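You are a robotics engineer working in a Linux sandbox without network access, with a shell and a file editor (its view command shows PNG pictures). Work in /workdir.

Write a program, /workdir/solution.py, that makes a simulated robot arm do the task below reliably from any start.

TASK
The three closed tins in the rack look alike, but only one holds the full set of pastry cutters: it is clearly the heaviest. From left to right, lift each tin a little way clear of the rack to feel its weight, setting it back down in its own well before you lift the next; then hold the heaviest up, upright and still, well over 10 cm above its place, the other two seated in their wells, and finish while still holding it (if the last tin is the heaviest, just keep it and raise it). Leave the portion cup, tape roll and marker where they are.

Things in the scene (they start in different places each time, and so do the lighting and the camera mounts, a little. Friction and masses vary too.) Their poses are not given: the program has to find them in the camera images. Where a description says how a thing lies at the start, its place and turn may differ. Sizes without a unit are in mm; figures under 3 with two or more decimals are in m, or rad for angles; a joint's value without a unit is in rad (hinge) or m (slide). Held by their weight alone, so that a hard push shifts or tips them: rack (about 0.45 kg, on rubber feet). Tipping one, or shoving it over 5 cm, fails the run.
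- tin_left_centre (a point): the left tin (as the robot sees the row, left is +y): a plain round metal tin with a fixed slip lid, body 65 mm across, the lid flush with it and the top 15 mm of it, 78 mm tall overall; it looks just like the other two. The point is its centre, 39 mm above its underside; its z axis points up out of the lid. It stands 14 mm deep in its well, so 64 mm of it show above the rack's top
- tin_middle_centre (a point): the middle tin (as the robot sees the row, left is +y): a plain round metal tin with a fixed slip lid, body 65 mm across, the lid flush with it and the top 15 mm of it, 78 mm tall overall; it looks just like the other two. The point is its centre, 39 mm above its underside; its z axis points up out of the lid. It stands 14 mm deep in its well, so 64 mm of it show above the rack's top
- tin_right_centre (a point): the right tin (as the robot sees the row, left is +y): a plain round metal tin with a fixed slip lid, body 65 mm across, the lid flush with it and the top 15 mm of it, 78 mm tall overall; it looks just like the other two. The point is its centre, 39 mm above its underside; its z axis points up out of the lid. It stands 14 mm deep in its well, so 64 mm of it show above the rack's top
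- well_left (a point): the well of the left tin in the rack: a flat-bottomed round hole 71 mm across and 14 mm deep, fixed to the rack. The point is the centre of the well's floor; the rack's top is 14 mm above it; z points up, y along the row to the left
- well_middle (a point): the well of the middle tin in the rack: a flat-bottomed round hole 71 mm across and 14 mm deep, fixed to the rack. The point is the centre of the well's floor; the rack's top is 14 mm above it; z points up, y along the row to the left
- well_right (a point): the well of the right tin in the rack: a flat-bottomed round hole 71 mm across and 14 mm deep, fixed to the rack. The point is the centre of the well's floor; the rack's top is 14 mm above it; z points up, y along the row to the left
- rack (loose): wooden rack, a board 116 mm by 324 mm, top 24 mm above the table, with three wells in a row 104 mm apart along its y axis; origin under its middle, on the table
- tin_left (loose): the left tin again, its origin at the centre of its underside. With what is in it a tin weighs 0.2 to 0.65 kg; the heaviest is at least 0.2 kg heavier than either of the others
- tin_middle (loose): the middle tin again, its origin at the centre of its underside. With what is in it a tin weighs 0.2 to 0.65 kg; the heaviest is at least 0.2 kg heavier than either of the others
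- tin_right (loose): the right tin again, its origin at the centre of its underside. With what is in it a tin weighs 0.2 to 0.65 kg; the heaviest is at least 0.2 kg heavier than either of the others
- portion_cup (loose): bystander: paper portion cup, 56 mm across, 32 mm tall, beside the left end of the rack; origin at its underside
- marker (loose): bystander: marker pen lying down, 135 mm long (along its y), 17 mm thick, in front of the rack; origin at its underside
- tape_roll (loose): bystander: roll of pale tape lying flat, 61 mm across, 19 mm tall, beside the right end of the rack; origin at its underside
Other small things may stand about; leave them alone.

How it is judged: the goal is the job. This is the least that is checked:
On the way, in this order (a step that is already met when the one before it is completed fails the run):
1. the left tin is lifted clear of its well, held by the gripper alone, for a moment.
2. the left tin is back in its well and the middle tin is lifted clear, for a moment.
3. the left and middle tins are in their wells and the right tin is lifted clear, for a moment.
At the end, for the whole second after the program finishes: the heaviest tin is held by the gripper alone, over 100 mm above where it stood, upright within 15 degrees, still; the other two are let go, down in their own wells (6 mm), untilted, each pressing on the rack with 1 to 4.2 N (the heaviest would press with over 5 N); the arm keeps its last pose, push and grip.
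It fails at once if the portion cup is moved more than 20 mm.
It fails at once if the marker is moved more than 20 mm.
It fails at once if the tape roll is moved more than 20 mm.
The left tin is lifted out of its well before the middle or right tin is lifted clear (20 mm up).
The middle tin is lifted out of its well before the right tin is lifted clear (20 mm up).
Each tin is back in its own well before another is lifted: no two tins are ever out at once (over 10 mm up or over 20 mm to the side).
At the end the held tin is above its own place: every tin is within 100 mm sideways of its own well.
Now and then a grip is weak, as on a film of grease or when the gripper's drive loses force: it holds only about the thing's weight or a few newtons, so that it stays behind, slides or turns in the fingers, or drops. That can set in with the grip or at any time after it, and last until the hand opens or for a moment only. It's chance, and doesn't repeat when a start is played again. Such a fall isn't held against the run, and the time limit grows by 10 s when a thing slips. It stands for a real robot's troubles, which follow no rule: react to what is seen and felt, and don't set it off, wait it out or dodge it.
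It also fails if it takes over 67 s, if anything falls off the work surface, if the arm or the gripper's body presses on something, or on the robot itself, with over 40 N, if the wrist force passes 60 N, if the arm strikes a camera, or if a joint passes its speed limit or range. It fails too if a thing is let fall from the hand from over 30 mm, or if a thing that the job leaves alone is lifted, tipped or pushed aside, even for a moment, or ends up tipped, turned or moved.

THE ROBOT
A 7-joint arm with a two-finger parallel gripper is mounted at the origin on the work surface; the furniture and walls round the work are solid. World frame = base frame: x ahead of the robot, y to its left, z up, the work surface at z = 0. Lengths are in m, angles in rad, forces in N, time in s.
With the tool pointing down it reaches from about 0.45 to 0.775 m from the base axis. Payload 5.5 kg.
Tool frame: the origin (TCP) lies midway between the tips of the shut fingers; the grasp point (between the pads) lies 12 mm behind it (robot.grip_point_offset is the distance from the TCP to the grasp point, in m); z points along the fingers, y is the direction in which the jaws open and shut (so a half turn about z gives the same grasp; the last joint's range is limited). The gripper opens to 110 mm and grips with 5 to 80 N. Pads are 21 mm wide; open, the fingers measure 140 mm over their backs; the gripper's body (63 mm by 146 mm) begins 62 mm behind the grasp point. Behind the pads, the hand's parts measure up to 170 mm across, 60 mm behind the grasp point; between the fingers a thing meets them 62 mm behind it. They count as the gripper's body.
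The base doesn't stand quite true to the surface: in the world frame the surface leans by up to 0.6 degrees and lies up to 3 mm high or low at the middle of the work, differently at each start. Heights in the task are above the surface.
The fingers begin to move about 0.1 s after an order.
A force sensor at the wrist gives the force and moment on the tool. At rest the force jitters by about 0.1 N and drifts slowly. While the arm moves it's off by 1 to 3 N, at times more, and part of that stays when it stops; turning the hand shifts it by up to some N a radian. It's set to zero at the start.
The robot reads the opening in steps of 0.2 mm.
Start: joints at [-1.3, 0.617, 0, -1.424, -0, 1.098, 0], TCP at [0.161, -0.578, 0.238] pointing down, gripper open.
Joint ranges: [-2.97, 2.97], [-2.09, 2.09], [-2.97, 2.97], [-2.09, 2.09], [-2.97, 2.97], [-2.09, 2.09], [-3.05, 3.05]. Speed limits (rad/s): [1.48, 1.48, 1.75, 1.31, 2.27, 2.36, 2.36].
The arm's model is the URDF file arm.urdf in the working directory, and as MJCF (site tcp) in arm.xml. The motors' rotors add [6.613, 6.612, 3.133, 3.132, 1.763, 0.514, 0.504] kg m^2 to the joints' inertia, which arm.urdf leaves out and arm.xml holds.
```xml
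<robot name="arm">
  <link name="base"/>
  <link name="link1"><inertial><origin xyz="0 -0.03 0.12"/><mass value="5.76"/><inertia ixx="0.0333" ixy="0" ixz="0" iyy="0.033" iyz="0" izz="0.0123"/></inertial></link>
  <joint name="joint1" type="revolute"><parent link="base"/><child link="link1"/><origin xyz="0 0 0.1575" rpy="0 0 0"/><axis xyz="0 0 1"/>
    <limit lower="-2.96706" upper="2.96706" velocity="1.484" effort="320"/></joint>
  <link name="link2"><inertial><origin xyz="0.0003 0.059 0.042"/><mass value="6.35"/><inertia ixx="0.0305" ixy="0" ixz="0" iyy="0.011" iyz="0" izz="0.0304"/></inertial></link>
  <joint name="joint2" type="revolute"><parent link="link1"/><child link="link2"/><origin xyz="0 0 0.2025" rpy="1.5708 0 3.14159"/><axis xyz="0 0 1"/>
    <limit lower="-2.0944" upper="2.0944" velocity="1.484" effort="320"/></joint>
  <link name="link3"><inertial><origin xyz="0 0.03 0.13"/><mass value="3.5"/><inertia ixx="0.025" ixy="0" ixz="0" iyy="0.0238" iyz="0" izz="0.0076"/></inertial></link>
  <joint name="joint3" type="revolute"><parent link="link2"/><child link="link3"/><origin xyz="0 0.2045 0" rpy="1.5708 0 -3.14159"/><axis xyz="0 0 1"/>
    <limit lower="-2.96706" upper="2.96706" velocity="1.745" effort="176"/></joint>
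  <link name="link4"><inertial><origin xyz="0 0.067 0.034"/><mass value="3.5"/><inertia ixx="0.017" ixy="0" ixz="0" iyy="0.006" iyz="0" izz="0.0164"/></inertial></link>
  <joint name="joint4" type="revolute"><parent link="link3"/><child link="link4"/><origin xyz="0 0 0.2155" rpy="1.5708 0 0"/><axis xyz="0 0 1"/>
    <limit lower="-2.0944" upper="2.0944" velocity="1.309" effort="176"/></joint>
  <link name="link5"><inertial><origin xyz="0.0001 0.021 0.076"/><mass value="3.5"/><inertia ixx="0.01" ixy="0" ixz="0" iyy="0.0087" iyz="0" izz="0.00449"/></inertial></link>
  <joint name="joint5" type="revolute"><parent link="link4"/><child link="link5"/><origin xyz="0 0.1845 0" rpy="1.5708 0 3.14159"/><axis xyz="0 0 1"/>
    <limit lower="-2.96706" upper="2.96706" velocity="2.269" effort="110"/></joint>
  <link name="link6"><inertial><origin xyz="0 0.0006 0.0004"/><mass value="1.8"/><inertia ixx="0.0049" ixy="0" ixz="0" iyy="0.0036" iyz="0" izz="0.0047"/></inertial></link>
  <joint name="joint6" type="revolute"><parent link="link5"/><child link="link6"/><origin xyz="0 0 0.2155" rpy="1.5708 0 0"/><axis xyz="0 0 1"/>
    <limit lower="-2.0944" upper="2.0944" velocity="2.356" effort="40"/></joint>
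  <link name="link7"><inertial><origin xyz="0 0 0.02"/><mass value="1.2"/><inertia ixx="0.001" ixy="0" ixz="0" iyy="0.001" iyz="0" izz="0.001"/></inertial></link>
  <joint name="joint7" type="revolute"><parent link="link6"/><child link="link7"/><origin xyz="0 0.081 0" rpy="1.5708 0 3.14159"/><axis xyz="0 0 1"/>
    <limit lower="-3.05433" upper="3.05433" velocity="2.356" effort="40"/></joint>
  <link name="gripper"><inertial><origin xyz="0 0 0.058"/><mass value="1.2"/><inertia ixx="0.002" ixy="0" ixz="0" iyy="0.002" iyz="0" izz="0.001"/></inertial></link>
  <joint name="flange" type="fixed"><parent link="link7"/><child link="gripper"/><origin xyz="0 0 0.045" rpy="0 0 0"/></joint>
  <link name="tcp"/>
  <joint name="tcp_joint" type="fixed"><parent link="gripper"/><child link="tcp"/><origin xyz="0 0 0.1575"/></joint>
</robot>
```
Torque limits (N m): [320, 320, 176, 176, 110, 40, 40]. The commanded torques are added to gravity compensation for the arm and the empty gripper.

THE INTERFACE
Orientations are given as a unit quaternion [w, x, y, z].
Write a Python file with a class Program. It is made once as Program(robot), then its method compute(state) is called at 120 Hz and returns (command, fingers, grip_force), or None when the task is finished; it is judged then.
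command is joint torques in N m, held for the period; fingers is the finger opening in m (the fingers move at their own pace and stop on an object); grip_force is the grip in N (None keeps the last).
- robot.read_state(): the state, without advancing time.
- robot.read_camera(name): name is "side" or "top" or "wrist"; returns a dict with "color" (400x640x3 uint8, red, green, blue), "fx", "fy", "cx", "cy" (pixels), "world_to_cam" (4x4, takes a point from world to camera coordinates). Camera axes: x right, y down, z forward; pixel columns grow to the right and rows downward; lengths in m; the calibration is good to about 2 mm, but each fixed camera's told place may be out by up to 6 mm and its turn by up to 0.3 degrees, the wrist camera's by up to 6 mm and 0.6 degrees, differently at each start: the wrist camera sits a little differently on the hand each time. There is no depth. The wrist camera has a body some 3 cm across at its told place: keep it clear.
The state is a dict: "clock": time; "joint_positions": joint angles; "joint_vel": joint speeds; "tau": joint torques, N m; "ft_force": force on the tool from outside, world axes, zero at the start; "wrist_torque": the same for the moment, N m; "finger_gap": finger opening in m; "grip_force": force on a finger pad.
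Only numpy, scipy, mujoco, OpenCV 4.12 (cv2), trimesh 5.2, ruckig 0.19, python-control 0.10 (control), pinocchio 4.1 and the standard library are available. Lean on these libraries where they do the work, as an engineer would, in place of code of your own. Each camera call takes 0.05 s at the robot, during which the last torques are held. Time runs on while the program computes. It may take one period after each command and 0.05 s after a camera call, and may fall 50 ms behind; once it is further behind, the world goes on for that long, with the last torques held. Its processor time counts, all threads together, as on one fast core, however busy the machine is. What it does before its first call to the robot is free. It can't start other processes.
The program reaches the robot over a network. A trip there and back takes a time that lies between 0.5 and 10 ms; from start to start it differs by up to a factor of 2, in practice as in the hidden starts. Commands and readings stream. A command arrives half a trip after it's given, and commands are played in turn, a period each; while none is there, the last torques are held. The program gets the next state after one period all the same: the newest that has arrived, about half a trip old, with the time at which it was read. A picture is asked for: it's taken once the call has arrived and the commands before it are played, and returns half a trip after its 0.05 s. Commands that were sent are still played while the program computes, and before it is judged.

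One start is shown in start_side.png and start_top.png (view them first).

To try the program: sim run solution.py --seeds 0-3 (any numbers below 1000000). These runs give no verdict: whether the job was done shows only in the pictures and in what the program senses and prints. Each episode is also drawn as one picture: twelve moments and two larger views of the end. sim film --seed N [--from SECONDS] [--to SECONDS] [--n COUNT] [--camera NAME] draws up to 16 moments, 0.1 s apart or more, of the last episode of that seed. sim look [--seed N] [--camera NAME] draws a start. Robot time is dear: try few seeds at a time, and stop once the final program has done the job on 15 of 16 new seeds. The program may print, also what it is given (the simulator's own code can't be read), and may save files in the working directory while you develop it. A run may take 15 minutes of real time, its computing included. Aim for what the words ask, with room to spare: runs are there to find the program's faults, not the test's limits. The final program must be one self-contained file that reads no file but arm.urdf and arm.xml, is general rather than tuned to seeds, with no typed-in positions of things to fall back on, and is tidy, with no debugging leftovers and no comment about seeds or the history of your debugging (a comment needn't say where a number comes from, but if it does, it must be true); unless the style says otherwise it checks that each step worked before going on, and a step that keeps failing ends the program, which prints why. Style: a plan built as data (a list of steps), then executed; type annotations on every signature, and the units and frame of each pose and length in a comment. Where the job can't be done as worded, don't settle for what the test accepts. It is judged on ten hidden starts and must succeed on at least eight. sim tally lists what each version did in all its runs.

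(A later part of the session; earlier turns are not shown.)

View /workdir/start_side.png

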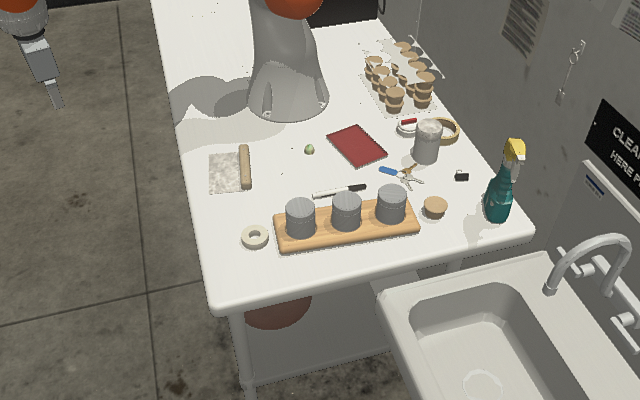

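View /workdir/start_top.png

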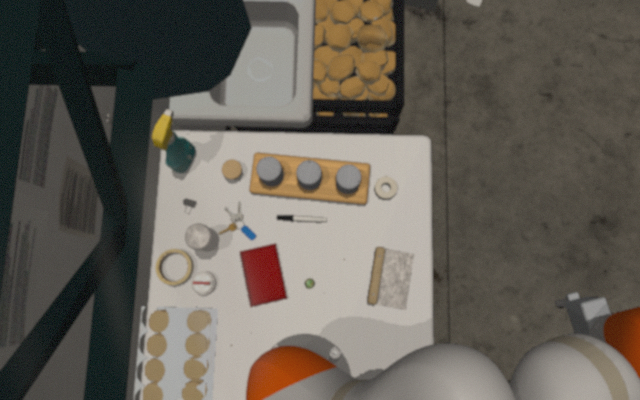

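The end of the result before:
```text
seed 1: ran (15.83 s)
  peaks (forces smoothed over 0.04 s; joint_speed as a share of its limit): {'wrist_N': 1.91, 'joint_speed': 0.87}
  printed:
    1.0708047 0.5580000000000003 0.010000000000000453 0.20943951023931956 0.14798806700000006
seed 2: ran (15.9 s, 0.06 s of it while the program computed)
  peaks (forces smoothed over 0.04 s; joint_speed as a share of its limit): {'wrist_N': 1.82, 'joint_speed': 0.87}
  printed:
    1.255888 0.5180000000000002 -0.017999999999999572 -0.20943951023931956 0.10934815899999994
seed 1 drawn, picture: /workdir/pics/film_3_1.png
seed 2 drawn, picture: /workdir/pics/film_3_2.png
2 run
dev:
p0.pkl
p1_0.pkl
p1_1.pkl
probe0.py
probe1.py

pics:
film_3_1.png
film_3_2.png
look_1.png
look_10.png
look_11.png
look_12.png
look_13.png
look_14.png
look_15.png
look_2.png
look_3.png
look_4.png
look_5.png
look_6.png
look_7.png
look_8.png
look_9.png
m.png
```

```bash
cd /workdir; python -c "
import cv2,numpy as np,pickle
np.set_printoptions(precision=3,suppress=True,linewidth=170)
ims=[]
for n in(0,1):
  log,pics=pickle.load(open(f'dev/p1_{n}.pkl','rb'))
  ims+=[p['color'][...,::-1] for p in pics[3:] if p['tag'] not in('hover-1',)]
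  if n==0:
    for l in log[::24]:print('%.2f'%l['clock'],(l['qr']-l['joint_positions'])*1e3,l['ft_force'],l['cmd'])
  print(np.unique(np.round(np.diff([l['clock'] for l in log]),4),return_counts=True))
cv2.imwrite('pics/m.png',np.vstack([np.hstack(ims[i:i+3]) for i in (0,3,6,9)]))"; python -c "import matplotlib"
```

View /workdir/pics/m.png

View /workdir/pics/film_3_1.png

```text
0.00 [0. 0. 0. 0. 0. 0. 0.] [0. 0. 0.] [-0.192 -0.128 -0.102  0.103 -0.03  -0.007 -0.002]
0.36 [-0.152  0.001 -0.014  0.014  0.01  -0.001 -0.143] [-1.624 -0.995 -0.421] [ 7.59  -1.156  1.271 -0.67   0.193 -0.026  0.616]
0.56 [-0.136  0.002 -0.075  0.045  0.02  -0.007 -0.04 ] [-1.008  0.413  0.398] [12.244 -1.881  1.895 -1.044  0.245 -0.017  1.007]
0.76 [ 0.055  0.008 -0.119 -0.026 -0.021 -0.027  0.338] [-0.824 -2.25  -0.644] [13.901 -2.061  1.921 -1.468  0.268  0.024  1.178]
0.96 [ 0.219 -0.03  -0.139 -0.035 -0.024 -0.049  0.59 ] [-0.919 -1.514  2.85 ] [11.834 -2.201  1.348 -1.645  0.183  0.099  1.14 ]
1.16 [ 0.323 -0.048 -0.1   -0.104 -0.032 -0.039  0.721] [-1.199 -3.007  0.919] [ 8.251 -1.705  0.547 -1.666  0.085  0.143  0.911]
1.36 [ 0.365 -0.044 -0.064 -0.08  -0.011 -0.041  0.659] [-0.419 -1.886 -3.884] [ 3.635 -1.608 -0.356 -1.314 -0.003  0.147  0.594]
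1.56 [ 0.305 -0.051 -0.034 -0.083 -0.008 -0.019  0.477] [ 1.228  2.507 -1.217] [-1.591 -1.176 -1.213 -0.838 -0.109  0.152  0.198]
1.76 [ 0.187 -0.031  0.014 -0.058 -0.006 -0.016  0.212] [ 2.488 -1.828 -0.699] [-5.729  0.008 -1.705 -0.23  -0.139  0.109 -0.189]
1.96 [ 0.045 -0.016  0.073 -0.027  0.014  0.025 -0.084] [-1.141  0.938  0.637] [-8.557  0.825 -1.807  0.331 -0.24   0.053 -0.516]
2.16 [-0.112 -0.008  0.127  0.035  0.017  0.029 -0.416] [-0.034  1.557  0.138] [-9.212  0.924 -1.767  0.869 -0.244  0.02  -0.656]
2.36 [-0.267  0.04   0.113  0.066  0.018  0.044 -0.643] [-0.384  0.938 -0.093] [-7.056  0.889 -1.211  0.521 -0.134  0.031 -0.521]
2.56 [-0.408  0.061  0.122  0.133  0.005  0.078 -0.781] [-0.066 -0.401 -0.448] [-0.358 -0.37  -0.104  0.071 -0.044  0.003 -0.006]
2.76 [-0.299  0.04   0.059  0.051  0.01   0.033 -0.569] [ 0.045 -0.405 -0.571] [ 0.191 -0.303  0.113 -0.07  -0.039 -0.001 -0.001]
2.96 [-0.137  0.03   0.057  0.039  0.033  0.021 -0.21 ] [-0.128 -0.432 -0.426] [ 0.028 -0.002  0.03   0.038  0.023 -0.002 -0.004]
3.22 [ 0.113 -0.075  0.032  0.128  0.021  0.197  0.05 ] [ 0.033 -0.619  0.912] [-8.305  5.764 -1.318 -3.459 -0.137 -0.65  -0.505]
3.42 [ 0.018 -0.071  0.081  0.011  0.007 -0.11  -0.11 ] [-0.119  0.513  1.582] [-6.828  6.67  -0.918 -1.471 -0.09  -0.541 -0.452]
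3.62 [-0.273  0.074  0.074 -0.227  0.003 -0.483 -0.371] [-1.597 -2.334  0.065] [-0.053  1.569  0.225  1.28  -0.003 -0.01  -0.047]
3.82 [-0.319  0.287 -0.012 -0.122  0.008 -0.422 -0.348] [-0.773 -0.632  0.095] [ 6.83  -6.59   1.205  1.849  0.151  0.439  0.364]
4.02 [-0.139  0.225 -0.042  0.072  0.008  0.024 -0.05 ] [-0.122 -1.153 -1.696] [ 5.953 -6.251  1.013  0.903  0.025  0.396  0.317]
4.22 [ 0.246 -0.21  -0.066  0.1    0.003  0.462  0.354] [ 0.219 -0.509  0.078] [ 0.031 -0.417 -0.052 -0.085  0.018  0.018  0.006]
4.42 [ 0.178 -0.154 -0.023  0.05  -0.015  0.247  0.203] [ 0.398 -0.659  0.479] [-0.021 -0.023  0.039  0.004 -0.017 -0.026  0.004]
4.67 [ 0.044 -0.038  0.008 -0.007  0.041  0.074  0.011] [ 0.308 -1.19   0.874] [ 5.952 -0.147  1.051 -0.242  0.086 -0.004  0.356]
4.87 [-0.134 -0.017 -0.052  0.01  -0.024  0.041 -0.043] [-0.089 -1.591 -0.06 ] [8.858 0.598 1.343 0.232 0.099 0.021 0.526]
5.07 [ 0.141 -0.042 -0.068 -0.043 -0.012 -0.002  0.267] [-0.426 -0.959 -1.03 ] [3.272 0.772 0.26  0.641 0.033 0.061 0.258]
5.27 [ 0.35   0.011 -0.048 -0.021 -0.027  0.024  0.441] [0.615 0.427 0.317] [-4.263  0.24  -0.991  0.025 -0.109  0.022 -0.172]
5.47 [0.248 0.056 0.016 0.1   0.018 0.075 0.201] [-0.181  0.322 -0.214] [-7.761 -0.699 -1.394 -0.798 -0.082 -0.016 -0.419]
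5.67 [-0.077  0.004  0.071  0.05  -0.006 -0.02  -0.184] [-0.189 -0.56  -0.038] [-0.204  0.002 -0.042  0.002 -0.007 -0.015 -0.013]
5.87 [-0.254 -0.034  0.028 -0.086  0.005 -0.051 -0.305] [-0.303 -0.635  0.286] [-0.17  -0.217  0.03  -0.06   0.007  0.    -0.004]
6.07 [-0.099  0.002  0.033 -0.02   0.015 -0.035 -0.106] [-0.301 -0.403  0.278] [ 0.003  0.129 -0.031  0.078 -0.004 -0.003  0.001]
6.33 [-0.197 -0.026 -0.005 -0.058 -0.02  -0.014 -0.216] [-0.197 -1.511 -0.246] [8.47  1.354 1.261 1.174 0.076 0.061 0.487]
6.53 [-0.016  0.004 -0.084 -0.042 -0.011  0.006  0.023] [ 0.978 -2.588 -0.889] [6.508 1.883 0.878 1.529 0.059 0.091 0.416]
6.72 [ 0.268  0.012 -0.064  0.067 -0.015  0.092  0.344] [ 1.283  1.469 -0.915] [-0.53   0.443 -0.245  0.446  0.053  0.065 -0.013]
6.92 [ 0.301  0.095 -0.02   0.179  0.006  0.101  0.327] [0.566 0.303 1.618] [-6.444 -1.465 -1.171 -1.319 -0.086 -0.048 -0.326]
7.12 [ 0.081  0.063  0.067  0.097  0.007  0.042 -0.013] [0.546 0.397 0.041] [-5.589 -1.848 -0.952 -1.542 -0.064 -0.048 -0.292]
7.33 [-0.253 -0.068  0.03  -0.139  0.008 -0.094 -0.345] [-0.562 -0.307  0.174] [ 0.042 -0.112 -0.077 -0.166 -0.046  0.02  -0.011]
7.53 [-0.156 -0.043  0.029 -0.072 -0.028 -0.061 -0.215] [-0.438 -0.307  0.315] [ 0.083 -0.16   0.038 -0.03  -0.018  0.     0.006]
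7.78 [-0.061 -0.029 -0.031 -0.026  0.002 -0.003 -0.073] [-0.796  0.036  0.486] [-0.058  4.827 -0.036 -0.835 -0.021 -0.287 -0.012]
7.97 [-0.004 -0.142  0.023 -0.01  -0.003  0.051 -0.018] [-0.787 -0.827  1.582] [-0.196  6.848 -0.053 -0.813  0.011 -0.435  0.001]
8.18 [-0.01   0.042 -0.003 -0.034 -0.001 -0.215 -0.019] [-0.32  -1.033  0.614] [ 0.023  2.998  0.065  0.001  0.016 -0.183 -0.007]
8.38 [-0.015  0.207 -0.004 -0.025  0.005 -0.311 -0.034] [-0.724 -0.312 -0.962] [ 0.089 -3.34  -0.003  0.658 -0.006  0.16  -0.014]
8.57 [ 0.014  0.216  0.005  0.042  0.003 -0.127 -0.009] [-0.057 -1.127 -2.038] [ 0.308 -6.401  0.014  0.385  0.006  0.308  0.002]
8.78 [-0.016 -0.015  0.007 -0.002  0.011  0.157  0.016] [-0.133 -0.8   -0.103] [ 0.158 -0.311  0.164  0.077 -0.     0.015  0.014]
8.97 [ 0.018 -0.166 -0.008  0.007 -0.02   0.231 -0.01 ] [ 0.071 -0.828  0.017] [ 0.169 -0.2    0.049  0.041  0.009 -0.009  0.009]
9.18 [ 0.014 -0.073  0.007 -0.024  0.008  0.082 -0.009] [-0.046 -0.658 -0.195] [ 0.175  0.179  0.099 -0.037  0.059  0.001 -0.005]
9.43 [ 0.027  0.028 -0.028 -0.024 -0.018  0.051 -0.005] [ 0.51  -0.07  -0.259] [-0.177 -5.423 -0.061  0.241 -0.013  0.266 -0.009]
9.63 [-0.013  0.119  0.01  -0.029  0.026 -0.092  0.014] [-0.088 -1.492 -1.32 ] [-0.055 -7.     0.038  0.409 -0.029  0.414  0.016]
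9.83 [-0.004 -0.092  0.002 -0.025 -0.009  0.165 -0.009] [ 0.647 -0.699 -1.215] [-0.053 -2.201  0.097  0.473 -0.047  0.261 -0.005]
10.03 [-0.013 -0.222 -0.009 -0.038  0.012  0.271 -0.029] [-0.751  0.904  1.372] [ 0.108  4.047 -0.017 -0.356  0.03  -0.117 -0.002]
10.23 [-0.013 -0.175 -0.033  0.036  0.     0.213 -0.002] [-0.719 -1.307  1.203] [-0.009  5.898 -0.117 -0.9    0.028 -0.32  -0.001]
10.43 [-0.008  0.024 -0.003  0.033 -0.011 -0.114  0.01 ] [-0.119 -0.521  0.18 ] [ 0.32   0.221 -0.029 -0.038  0.002 -0.019 -0.002]
10.63 [ 0.044  0.226  0.006  0.039 -0.031 -0.279  0.425] [ 0.193  0.017 -1.881] [-3.097 -3.672 -0.525 -0.378 -0.104  0.15  -1.798]
10.83 [ 0.027  0.132  0.024 -0.018  0.007 -0.098 -0.053] [-0.543 -1.537  0.086] [-4.104 -4.54  -0.519 -0.307 -0.095  0.207 -2.41 ]
11.03 [-0.025 -0.055  0.061 -0.062  0.02   0.003 -1.118] [-0.555  0.644  0.044] [-2.977 -3.278 -0.308  0.088  0.002  0.223 -2.016]
11.23 [-0.132 -0.105  0.037 -0.069 -0.001  0.104 -1.606] [ 0.029 -0.428  0.168] [-1.025 -0.735  0.073  0.526 -0.008  0.128 -0.922]
11.43 [-0.11  -0.145  0.013 -0.008 -0.015  0.122 -1.383] [1.434 1.35  0.788] [ 1.33   1.906  0.301  0.269  0.047 -0.025  0.401]
11.63 [-0.101 -0.05  -0.007  0.025 -0.015  0.07  -0.589] [-0.139  0.49  -0.672] [ 3.298  3.494  0.698 -0.201  0.034 -0.143  1.425]
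11.83 [-0.013 -0.007 -0.019  0.058 -0.019 -0.024  0.514] [ 0.098 -0.855  0.812] [ 3.241  3.043  0.617 -0.48   0.021 -0.163  1.55 ]
12.03 [ 0.105  0.088 -0.038  0.018 -0.001 -0.137  1.521] [0.332 0.371 0.23 ] [ 0.106  0.383 -0.016 -0.11   0.009  0.008  0.07 ]
12.23 [ 0.114  0.086 -0.036 -0.007 -0.005 -0.137  1.393] [0.462 0.28  0.195] [ 0.139  0.058  0.031 -0.057 -0.001  0.01   0.003]
12.43 [ 0.054  0.046  0.015 -0.001 -0.013 -0.088  0.552] [0.137 0.192 0.186] [ 0.159  0.081  0.062  0.047 -0.02  -0.008  0.009]
12.68 [ 0.041  0.018 -0.016 -0.026 -0.022 -0.038  0.645] [-0.189  0.249  0.78 ] [ 0.069  0.198 -0.235 -0.083 -0.036 -0.009 -1.611]
12.88 [-0.001  0.009 -0.008  0.003 -0.008 -0.001  0.036] [-0.029  1.98   0.406] [-0.217  0.031 -0.113  0.028 -0.004  0.018 -2.159]
13.08 [-0.017 -0.002 -0.003  0.007 -0.    -0.012 -0.951] [-0.127  1.162 -0.236] [ 0.019  0.034  0.024 -0.113 -0.007  0.008 -1.783]
13.28 [ 0.015  0.003 -0.012  0.012  0.012 -0.024 -1.408] [ 0.228  2.953 -0.348] [-0.188  0.487 -0.138 -0.097  0.043 -0.009 -0.809]
13.48 [-0.012 -0.006  0.     0.009  0.013  0.003 -1.229] [-0.376  0.881  0.004] [ 0.2   -0.138  0.077  0.026  0.016  0.003  0.356]
13.68 [ 0.015 -0.014  0.013  0.004  0.001  0.003 -0.516] [ 0.031  0.407 -0.251] [ 0.022  0.184 -0.004  0.086  0.017 -0.011  1.253]
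13.88 [ 0.013 -0.003 -0.036  0.016  0.     0.     0.471] [-1.19   1.022 -0.147] [-0.062  0.068 -0.101  0.008 -0.009 -0.     1.375]
14.08 [-0.023 -0.011  0.016 -0.017 -0.009 -0.011  1.339] [-1.025  0.854 -0.315] [ 0.035 -0.241  0.112  0.007 -0.014  0.014  0.05 ]
14.28 [ 0.006 -0.028  0.011 -0.022 -0.03  -0.009  1.209] [-0.834  0.823 -0.451] [-0.121 -0.32  -0.107 -0.032 -0.028 -0.016  0.014]
14.48 [-0.011 -0.012 -0.01   0.007  0.013  0.006  0.477] [-1.022  0.905 -0.389] [ 0.013 -0.114  0.031 -0.003  0.067  0.01   0.001]
(array([0.008, 0.008, 0.058, 0.058, 0.067, 0.067, 0.167]), array([1116,  557,    2,    1,    1,    2,    1]))
(array([0.008, 0.008, 0.058, 0.067, 0.067, 0.167]), array([1114,  559,    4,    1,    1,    1]))
```

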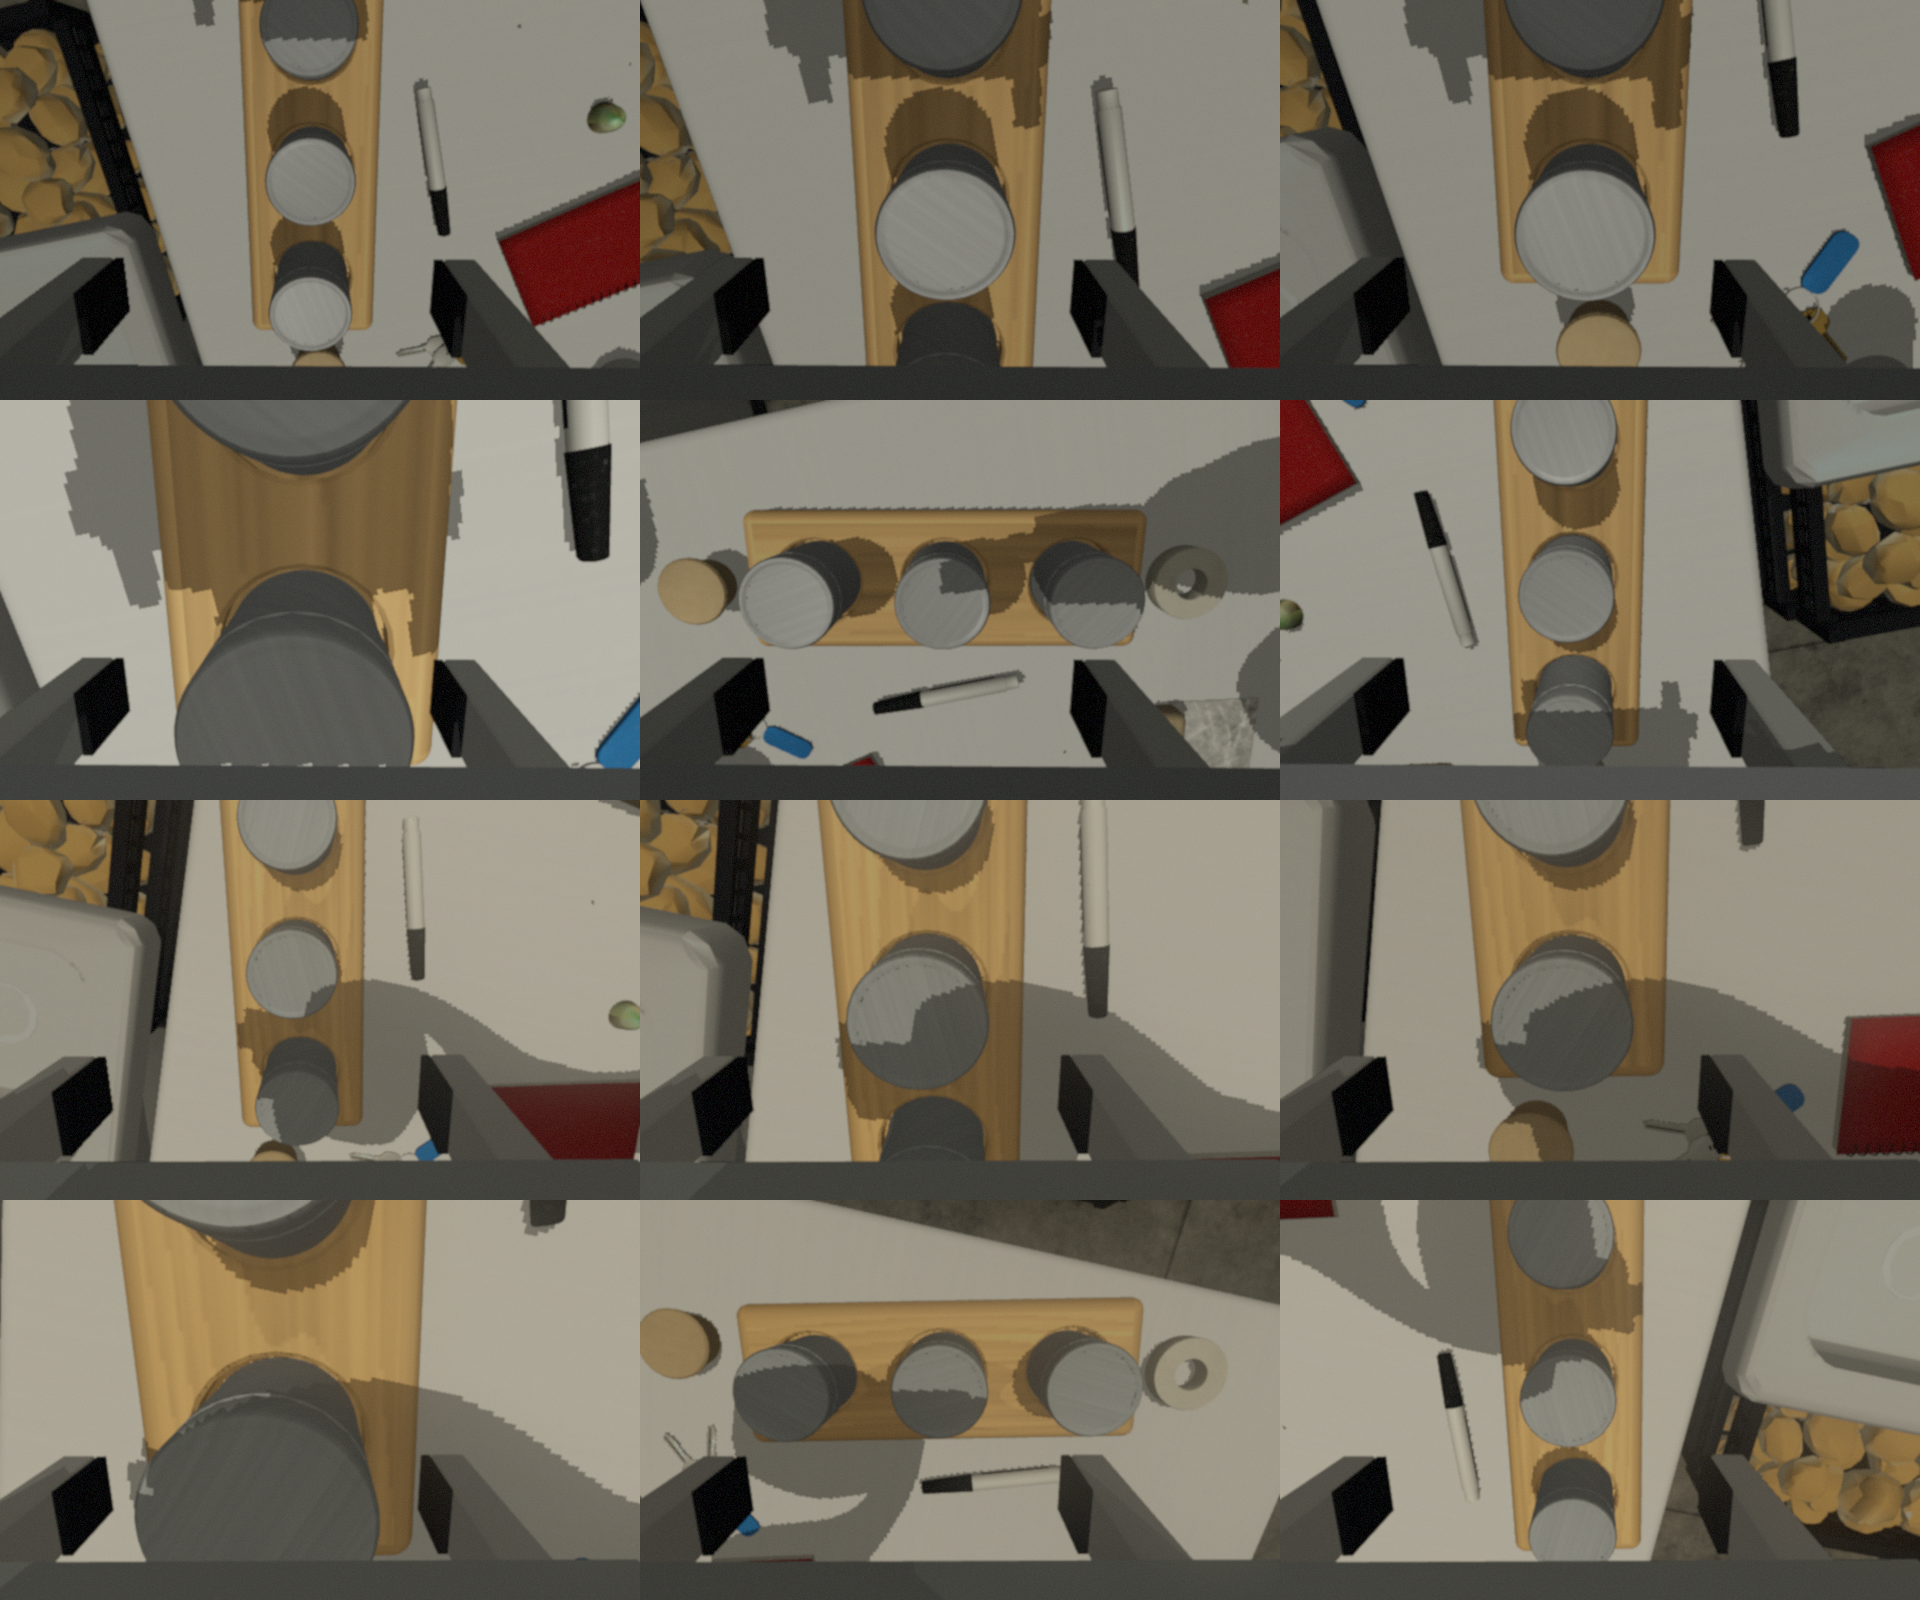

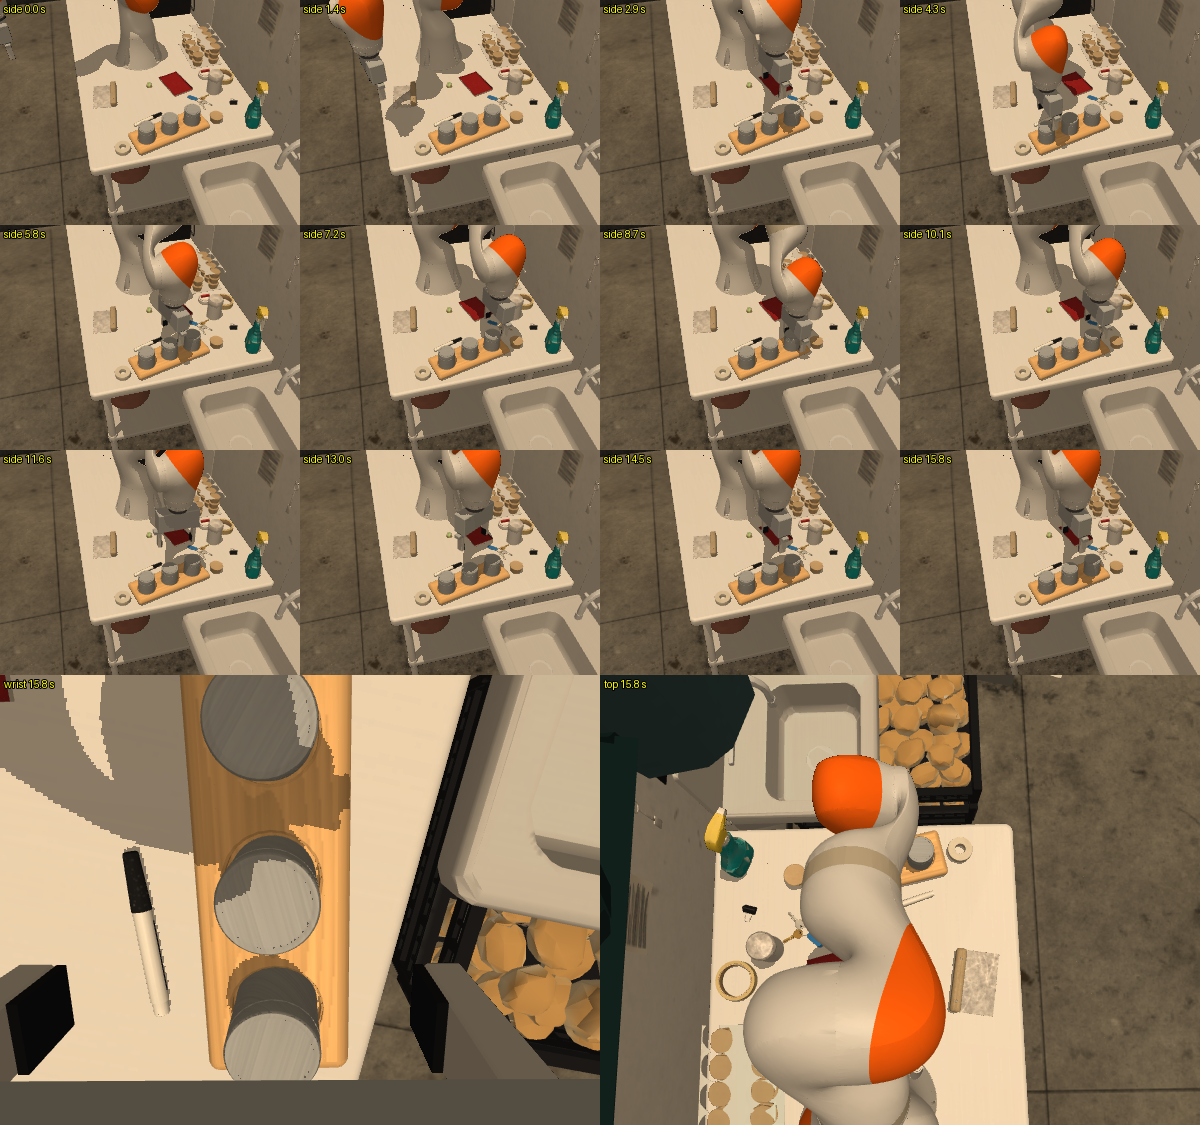

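```bash
cd /workdir; cat > dev/vis.py <<'E'
from __future__ import annotations
from dataclasses import dataclass
import numpy as np, cv2
from scipy.optimize import least_squares
from scipy.spatial.transform import Rotation
Array=np.ndarray
UP=np.array([0,0,1.]);TIN_RADIUS=.0325
#BEGIN
@dataclass
class Picture:
    """One camera image with its pinhole model."""

    log_rgb: Array      # logarithm of the colours, so that a shadow only adds a constant
    focal: Array        # (fx, fy), pixels
    principal: Array    # (cx, cy), pixels
    pose: Array         # 4x4, camera to world, m

    @classmethod
    def of(cls, shot: dict, mount_error: Array) -> Picture:
        """Wrap a camera reading; mount_error is 4x4, true camera to told camera frame, m."""
        smooth = cv2.GaussianBlur(shot["color"].astype(np.float32), (5, 5), 0.8)
        return cls(cv2.log(smooth + 10.0), np.array([shot["fx"], shot["fy"]]),
                   np.array([shot["cx"], shot["cy"]]),
                   np.linalg.inv(shot["world_to_cam"]) @ mount_error)

    def project(self, points: Array) -> Array:
        """Pixels (column, row) of points given in m, world frame."""
        local = (points - self.pose[:3, 3]) @ self.pose[:3, :3]
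        return local[..., :2] / local[..., 2:] * self.focal + self.principal


@dataclass
class Lid:
    """Where a tin is, told by its lid."""

    centre: Array       # centre of the lid's top face; m, world frame
    axis: Array         # unit vector up out of the lid, world frame
    support: float      # share of the tin's outline that lies on edges in the picture

    @property
    def tilt(self) -> float:
        """Angle from upright, rad."""
        return float(np.arccos(min(self.axis[2], 1.0)))


def sample(image: Array, pixels: Array) -> Array:
    """Bilinear lookup at a 2-D array of (column, row) pixels."""
    return cv2.remap(image, pixels.astype(np.float32), None, cv2.INTER_LINEAR,
                     borderMode=cv2.BORDER_REPLICATE)


def unit(vectors: Array) -> Array:
    return vectors / np.linalg.norm(vectors, axis=-1, keepdims=True)


def grid(xs: Array, ys: Array, zs: Array) -> Array:
    """All combinations of the coordinates as rows (x, y, z)."""
    return np.stack(np.meshgrid(xs, ys, zs, indexing="ij"), axis=-1).reshape(-1, 3)


def outline(centre: Array, axis: Array, eye: Array) -> tuple[Array, Array]:
    """Points and outward normals of a tin's rim and two flanks as seen from eye; m, world frame."""
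    to_eye = eye - centre
    across = to_eye - axis * (to_eye @ axis)
    near = unit(across)
    side = np.cross(axis, near)
    flank = np.arccos(min(TIN_RADIUS / np.linalg.norm(across), 1.0))
    depths = np.linspace(0.006, 0.058, 10)
    angles = np.r_[np.linspace(0, 2 * np.pi, 60, endpoint=False), np.repeat([flank, -flank], 10)]
    normals = np.outer(np.cos(angles), near) + np.outer(np.sin(angles), side)
    below = np.r_[np.zeros(60), depths, depths]
    return centre + TIN_RADIUS * normals - np.outer(below, axis), normals


def outline_in(picture: Picture, centre: Array, axis: Array) -> tuple[Array, Array, Array]:
    """The outline's pixels, its unit normals in the image, and which pixels the hand leaves free."""
    eye = picture.pose[:3, 3]
    points, normals = outline(centre, axis, eye)
    tangents = np.cross(axis, normals)
    tangents[60:] = axis
    pixels = picture.project(points)
    along = unit(picture.project(points + 1e-4 * tangents) - pixels)
    height, width = picture.log_rgb.shape[:2]
    seen = np.all((pixels > 4) & (pixels < (width - 4, height - PALM_ROWS)), axis=1)
    return pixels, along[:, ::-1] * (1, -1), seen
PALM_ROWS=48

def edge_strength(picture: Picture, pixels: Array, normals: Array) -> Array:
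    """Change of brightness and hue across pixels along normals, per pixel."""
    step = (sample(picture.log_rgb, pixels + normals) - sample(picture.log_rgb, pixels - normals)) / 2
    return np.hypot(step[..., 1], 2.0 * (step[..., 0] - step[..., 2]))

EDGE=0.015
def find_lid(picture: Picture, candidates: Array, tilt_spread: float) -> Lid:
    """Fit a tin's outline, starting from the best of the candidate lid centres (m, world frame).

    tilt_spread (rad) says how far from upright the tin is expected to be.
    """
    middle = candidates.mean(axis=0)
    points, _ = outline(middle, UP, picture.pose[:3, 3])
    _, normals, seen = outline_in(picture, middle, UP)
    if seen.sum()<20: return Lid(middle,UP,0.)
    pixels = picture.project(candidates[:, None] + (points - middle)[seen][::2])
    strength = edge_strength(picture, pixels, 1.5*normals[seen][::2])
    start = candidates[np.argmax((strength / (strength + 2*EDGE)).sum(axis=1))]

    def axis_of(x: Array) -> Array:
        return unit(np.array([x[3], x[4], 1.0]))

    x = np.r_[start, 0.0, 0.0]
    for reach in (6.0, 4.0, 2.5):
        pixels, normals, seen = outline_in(picture, x[:3], axis_of(x))
        shifts = np.arange(-reach, reach + 0.1, 0.25)
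        strength = edge_strength(picture, pixels[:, None] + shifts[:, None] * normals[:, None], normals[:, None])
        shift = shifts[strength.argmax(axis=1)]
        found = seen & (strength.max(axis=1) > EDGE) & (np.abs(shift) < reach)
        edges = pixels + shift[:, None] * normals

        def misfit(x: Array) -> Array:
            model = picture.project(outline(x[:3], axis_of(x), picture.pose[:3, 3])[0])
            return np.r_[np.sum((model - edges) * normals, axis=1)[found], x[3:] / tilt_spread]

        fit = least_squares(misfit, x, loss="cauchy", f_scale=reach / 4, x_scale="jac", max_nfev=6)
        x = fit.x
    return Lid(x[:3], axis_of(x), float(np.sum(np.abs(fit.fun[:-2]) < 1.2) / max(seen.sum(), 1)))
#END
def draw(shot,pic,lids):
    im=shot['color'][...,::-1].copy()
    for l in lids:
        p,n,s=outline_in(pic,l.centre,l.axis)
        for q in p[s]:cv2.circle(im,tuple(np.round(q*8).astype(int)),8,(0,255,0),-1,cv2.LINE_AA,3)
    return im
E
cat > dev/t1.py <<'E'
import sys;sys.path.insert(0,'dev')
from vis import *
import pickle,time,probe1
np.set_printoptions(precision=1,suppress=True,linewidth=170)
ims=[]
for n in(0,1):
  log,pics=pickle.load(open(f'dev/p1_{n}.pkl','rb'))
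  sc,x,y,yaw=probe1.find_rack(pics[:2]);row=np.array([-np.sin(yaw),np.cos(yaw),0])
  G=[np.array([x,y,.088])+k*.104*row for k in(1,0,-1)]
  obs=[]
  for s in pics[3:]:
    p=Picture.of(s,np.eye(4));L=[]
    for i,g in enumerate(G):
      if outline_in(p,g,UP)[2].mean()<.55:continue
      t=time.process_time()
      r=np.arange(-.021,.0211,.0015)
      l=find_lid(p,g+grid(r,r,[-.008,0,.008]),.02);L.append(l)
      print(s['tag'],i,l.centre*1e3,np.degrees(l.axis[:2]),'%.2f'%l.support,'%.3f'%(time.process_time()-t))
      obs.append((s['tag'],i,p.pose,(l.centre-p.pose[:3,3])@p.pose[:3,:3]))
    if s['tag']!='hover-1':ims.append(draw(s,p,L))
  for tags in(None,('over90','hover1'),('over90','over180','hover1'),('over90','over','hover1'),('over90','over180','over')):
    def res(x,all=False):
      R=Rotation.from_rotvec(x[3:6]).as_matrix();o=[]
      for t,i,P,c in obs:
        if not all and tags and t not in tags:continue
        m=((x[6+3*i:9+3*i]-P[:3,3])@P[:3,:3]-x[:3])@R
        o.append(np.r_[(m[:2]/m[2]-c[:2]/c[2])*c[2]/.0003,(m[2]-c[2])/.002])
      return np.r_[np.ravel(o),x[:3]/.003,x[3:6]/.006,(x[8::3]-.088)/.003]
    f=least_squares(res,np.r_[np.zeros(6),np.ravel(G)],loss='soft_l1')
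    T=f.x[6:].reshape(3,3)
    print(tags,f.x*1e3,np.linalg.norm(np.diff(T,axis=0),axis=1)*1e3)
    if not tags:print(f.fun)
cv2.imwrite('pics/m.png',np.vstack([np.hstack(ims[i:i+3]) for i in (0,3,6,9)]))
E
OMP_NUM_THREADS=1 python dev/t1.py
```

View /workdir/pics/m.png

```text
over 0 [532.1  90.8  82.8] [ 0.2 -0.2] 0.94 0.027
over 1 [509.4 -12.9  83. ] [0.1 0.4] 0.95 0.024
over 2 [ 487.9 -115.3   80.5] [ 0.1 -0.2] 0.91 0.022
hover-1 2 [ 489.4 -114.6   83.3] [0.6 1. ] 0.95 0.022
hover0 1 [510.1 -12.7  84. ] [0.5 1. ] 0.95 0.022
hover0 2 [ 488.4 -116.3   83. ] [ 0.2 -0.6] 0.81 0.019
hover1 0 [531.9  89.2  84.2] [0.2 1.1] 0.91 0.023
hover1 1 [509.2 -14.4  83.1] [ 0.3 -0.6] 0.81 0.019
low 0 [532.3  88.9  87.9] [0.6 0.9] 0.78 0.020
over90 0 [526.   84.4  82.6] [-0.8  1.1] 0.94 0.023
over90 1 [503.6 -19.3  83.6] [-1.8  0.2] 0.95 0.022
over90 2 [ 482.3 -122.5   84. ] [-1.6 -1.7] 0.89 0.022
over180 0 [532.4  77.7  84.1] [-0.5 -0.3] 0.93 0.020
over180 1 [509.9 -25.2  83.5] [-0.3 -2. ] 0.94 0.023
over180 2 [ 488.3 -127.8   82.4] [-0.8 -2.1] 0.93 0.021
None [  -0.3   -5.1   -3.6   -0.8   -4.5   -6.3  531.7   83.4   88.2  509.7  -19.2   87.4  488.9 -121.2   86.8] [104.9 104.1]
[-0.   0.1 -1.7  0.2  0.1 -1.1 -0.4 -1.8 -2.   0.2 -1.3 -0.7  0.  -1.2 -0.6 -0.   2.3 -0.7 -0.3  1.7 -0.9 -0.1  2.3 -0.9  0.2 -3.1  0.9  0.7  0.1 -1.4  0.2  0.  -0.8
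 -2.6  0.5 -0.6 -0.  -0.5 -0.9  0.2  0.1 -0.8  0.2  0.2 -1.1 -0.1 -1.7 -1.2 -0.1 -0.8 -1.   0.1 -0.2 -0.4]
('over90', 'hover1') [  -0.3   -3.6   -4.7    1.8   -3.2    0.1  531.7   84.1   87.3  509.   -19.3   87.4  487.6 -122.3   87.4] [105.9 105.2]
('over90', 'over180', 'hover1') [  -0.6   -3.2   -4.5    4.4   -3.5   -2.1  531.9   83.7   88.2  509.5  -19.3   87.8  487.9 -122.2   85.7] [105.3 105.2]
('over90', 'over', 'hover1') [  -1.2   -2.4   -4.8    7.7   -1.2    0.1  532.2   84.3   86.8  509.6  -19.3   87.8  488.2 -121.4   87.3] [106.  104.4]
('over90', 'over180', 'over') [  -0.7   -4.1   -5.5    2.2   -2.9   -0.3  532.3   84.1   87.7  509.6  -19.1   87.4  488.2 -121.5   86.8] [105.7 104.6]
over 0 [537.9 112.4  83.4] [0.3 1.2] 0.91 0.023
over 1 [562.3   8.3  84.3] [0.3 2. ] 0.94 0.023
over 2 [585.  -93.   83.8] [ 0.3 -0.4] 0.78 0.020
hover-1 2 [584.6 -91.8  85.6] [0.3 2.3] 0.91 0.026
hover0 1 [562.2   8.2  85.6] [0.3 2.1] 0.91 0.024
hover0 2 [584.6 -93.7  97. ] [-0.2 -1. ] 0.71 0.012
hover1 0 [538.4 110.1  86. ] [0.2 2. ] 0.91 0.025
hover1 1 [563.5   6.   84.1] [ 2.  -1.4] 0.89 0.019
low 0 [538.3 109.1  86.8] [0.4 0.2] 0.82 0.021
over90 0 [529.  110.4  84. ] [-0.4  1.4] 0.95 0.024
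over90 1 [553.3   6.8  84.1] [-1.4  0.2] 0.91 0.024
over90 2 [576.4 -95.2  84.2] [-0.2 -2.1] 0.90 0.024
over180 0 [531.2 100.8  86.2] [ 0.2 -0.2] 0.98 0.019
over180 1 [555.2  -2.8  83.6] [ 0.6 -2. ] 0.94 0.025
over180 2 [ 578.2 -104.7   83.5] [ 0.5 -0.5] 0.95 0.019
None [  4.4  -2.2  -1.7   4.5  -0.    3.9 534.9 105.9  86.8 558.8   3.   87.9 581.1 -97.4  88.2] [105.6 102.9]
[ 0.2 -0.3 -1.7 -0.4  0.1 -1.5 -1.3 -0.3 -1.4 -0.2 -2.4 -1.1 -0.3 -1.3 -0.9  1.8 10.4  4.9 -0.2 -0.1 -0.   0.8  3.3 -1.1 -0.4  0.5  0.5  1.1 -0.2 -1.1  0.7  0.1 -1.6
 -0.7  0.2 -1.6 -0.5 -0.9  0.2  0.1 -0.2 -1.9  0.1  0.6 -2.5  1.5 -0.7 -0.6  0.7 -0.   0.7 -0.4 -0.   0.1]
('over90', 'hover1') [  5.9  -2.5  -3.1   1.1  -1.5   0.1 533.7 105.8  87.2 558.4   2.   88.3 581.  -99.6  86.8] [106.7 104.1]
('over90', 'over180', 'hover1') [  4.8  -1.1  -2.6   8.3  -0.5   0.4 534.6 105.9  87.8 559.    2.9  88.2 581.5 -98.7  86. ] [105.9 104.1]
('over90', 'over', 'hover1') [  5.1  -0.7  -2.7   8.9  -1.6   2.9 534.4 106.5  86.5 558.7   2.8  88.4 581.  -98.2  87.1] [106.5 103.4]
('over90', 'over180', 'over') [  4.1  -3.   -4.3   2.    1.8  -0.  534.4 106.5  87.4 558.7   3.   87.4 581.7 -98.6  87.4] [106.4 104.2]
```

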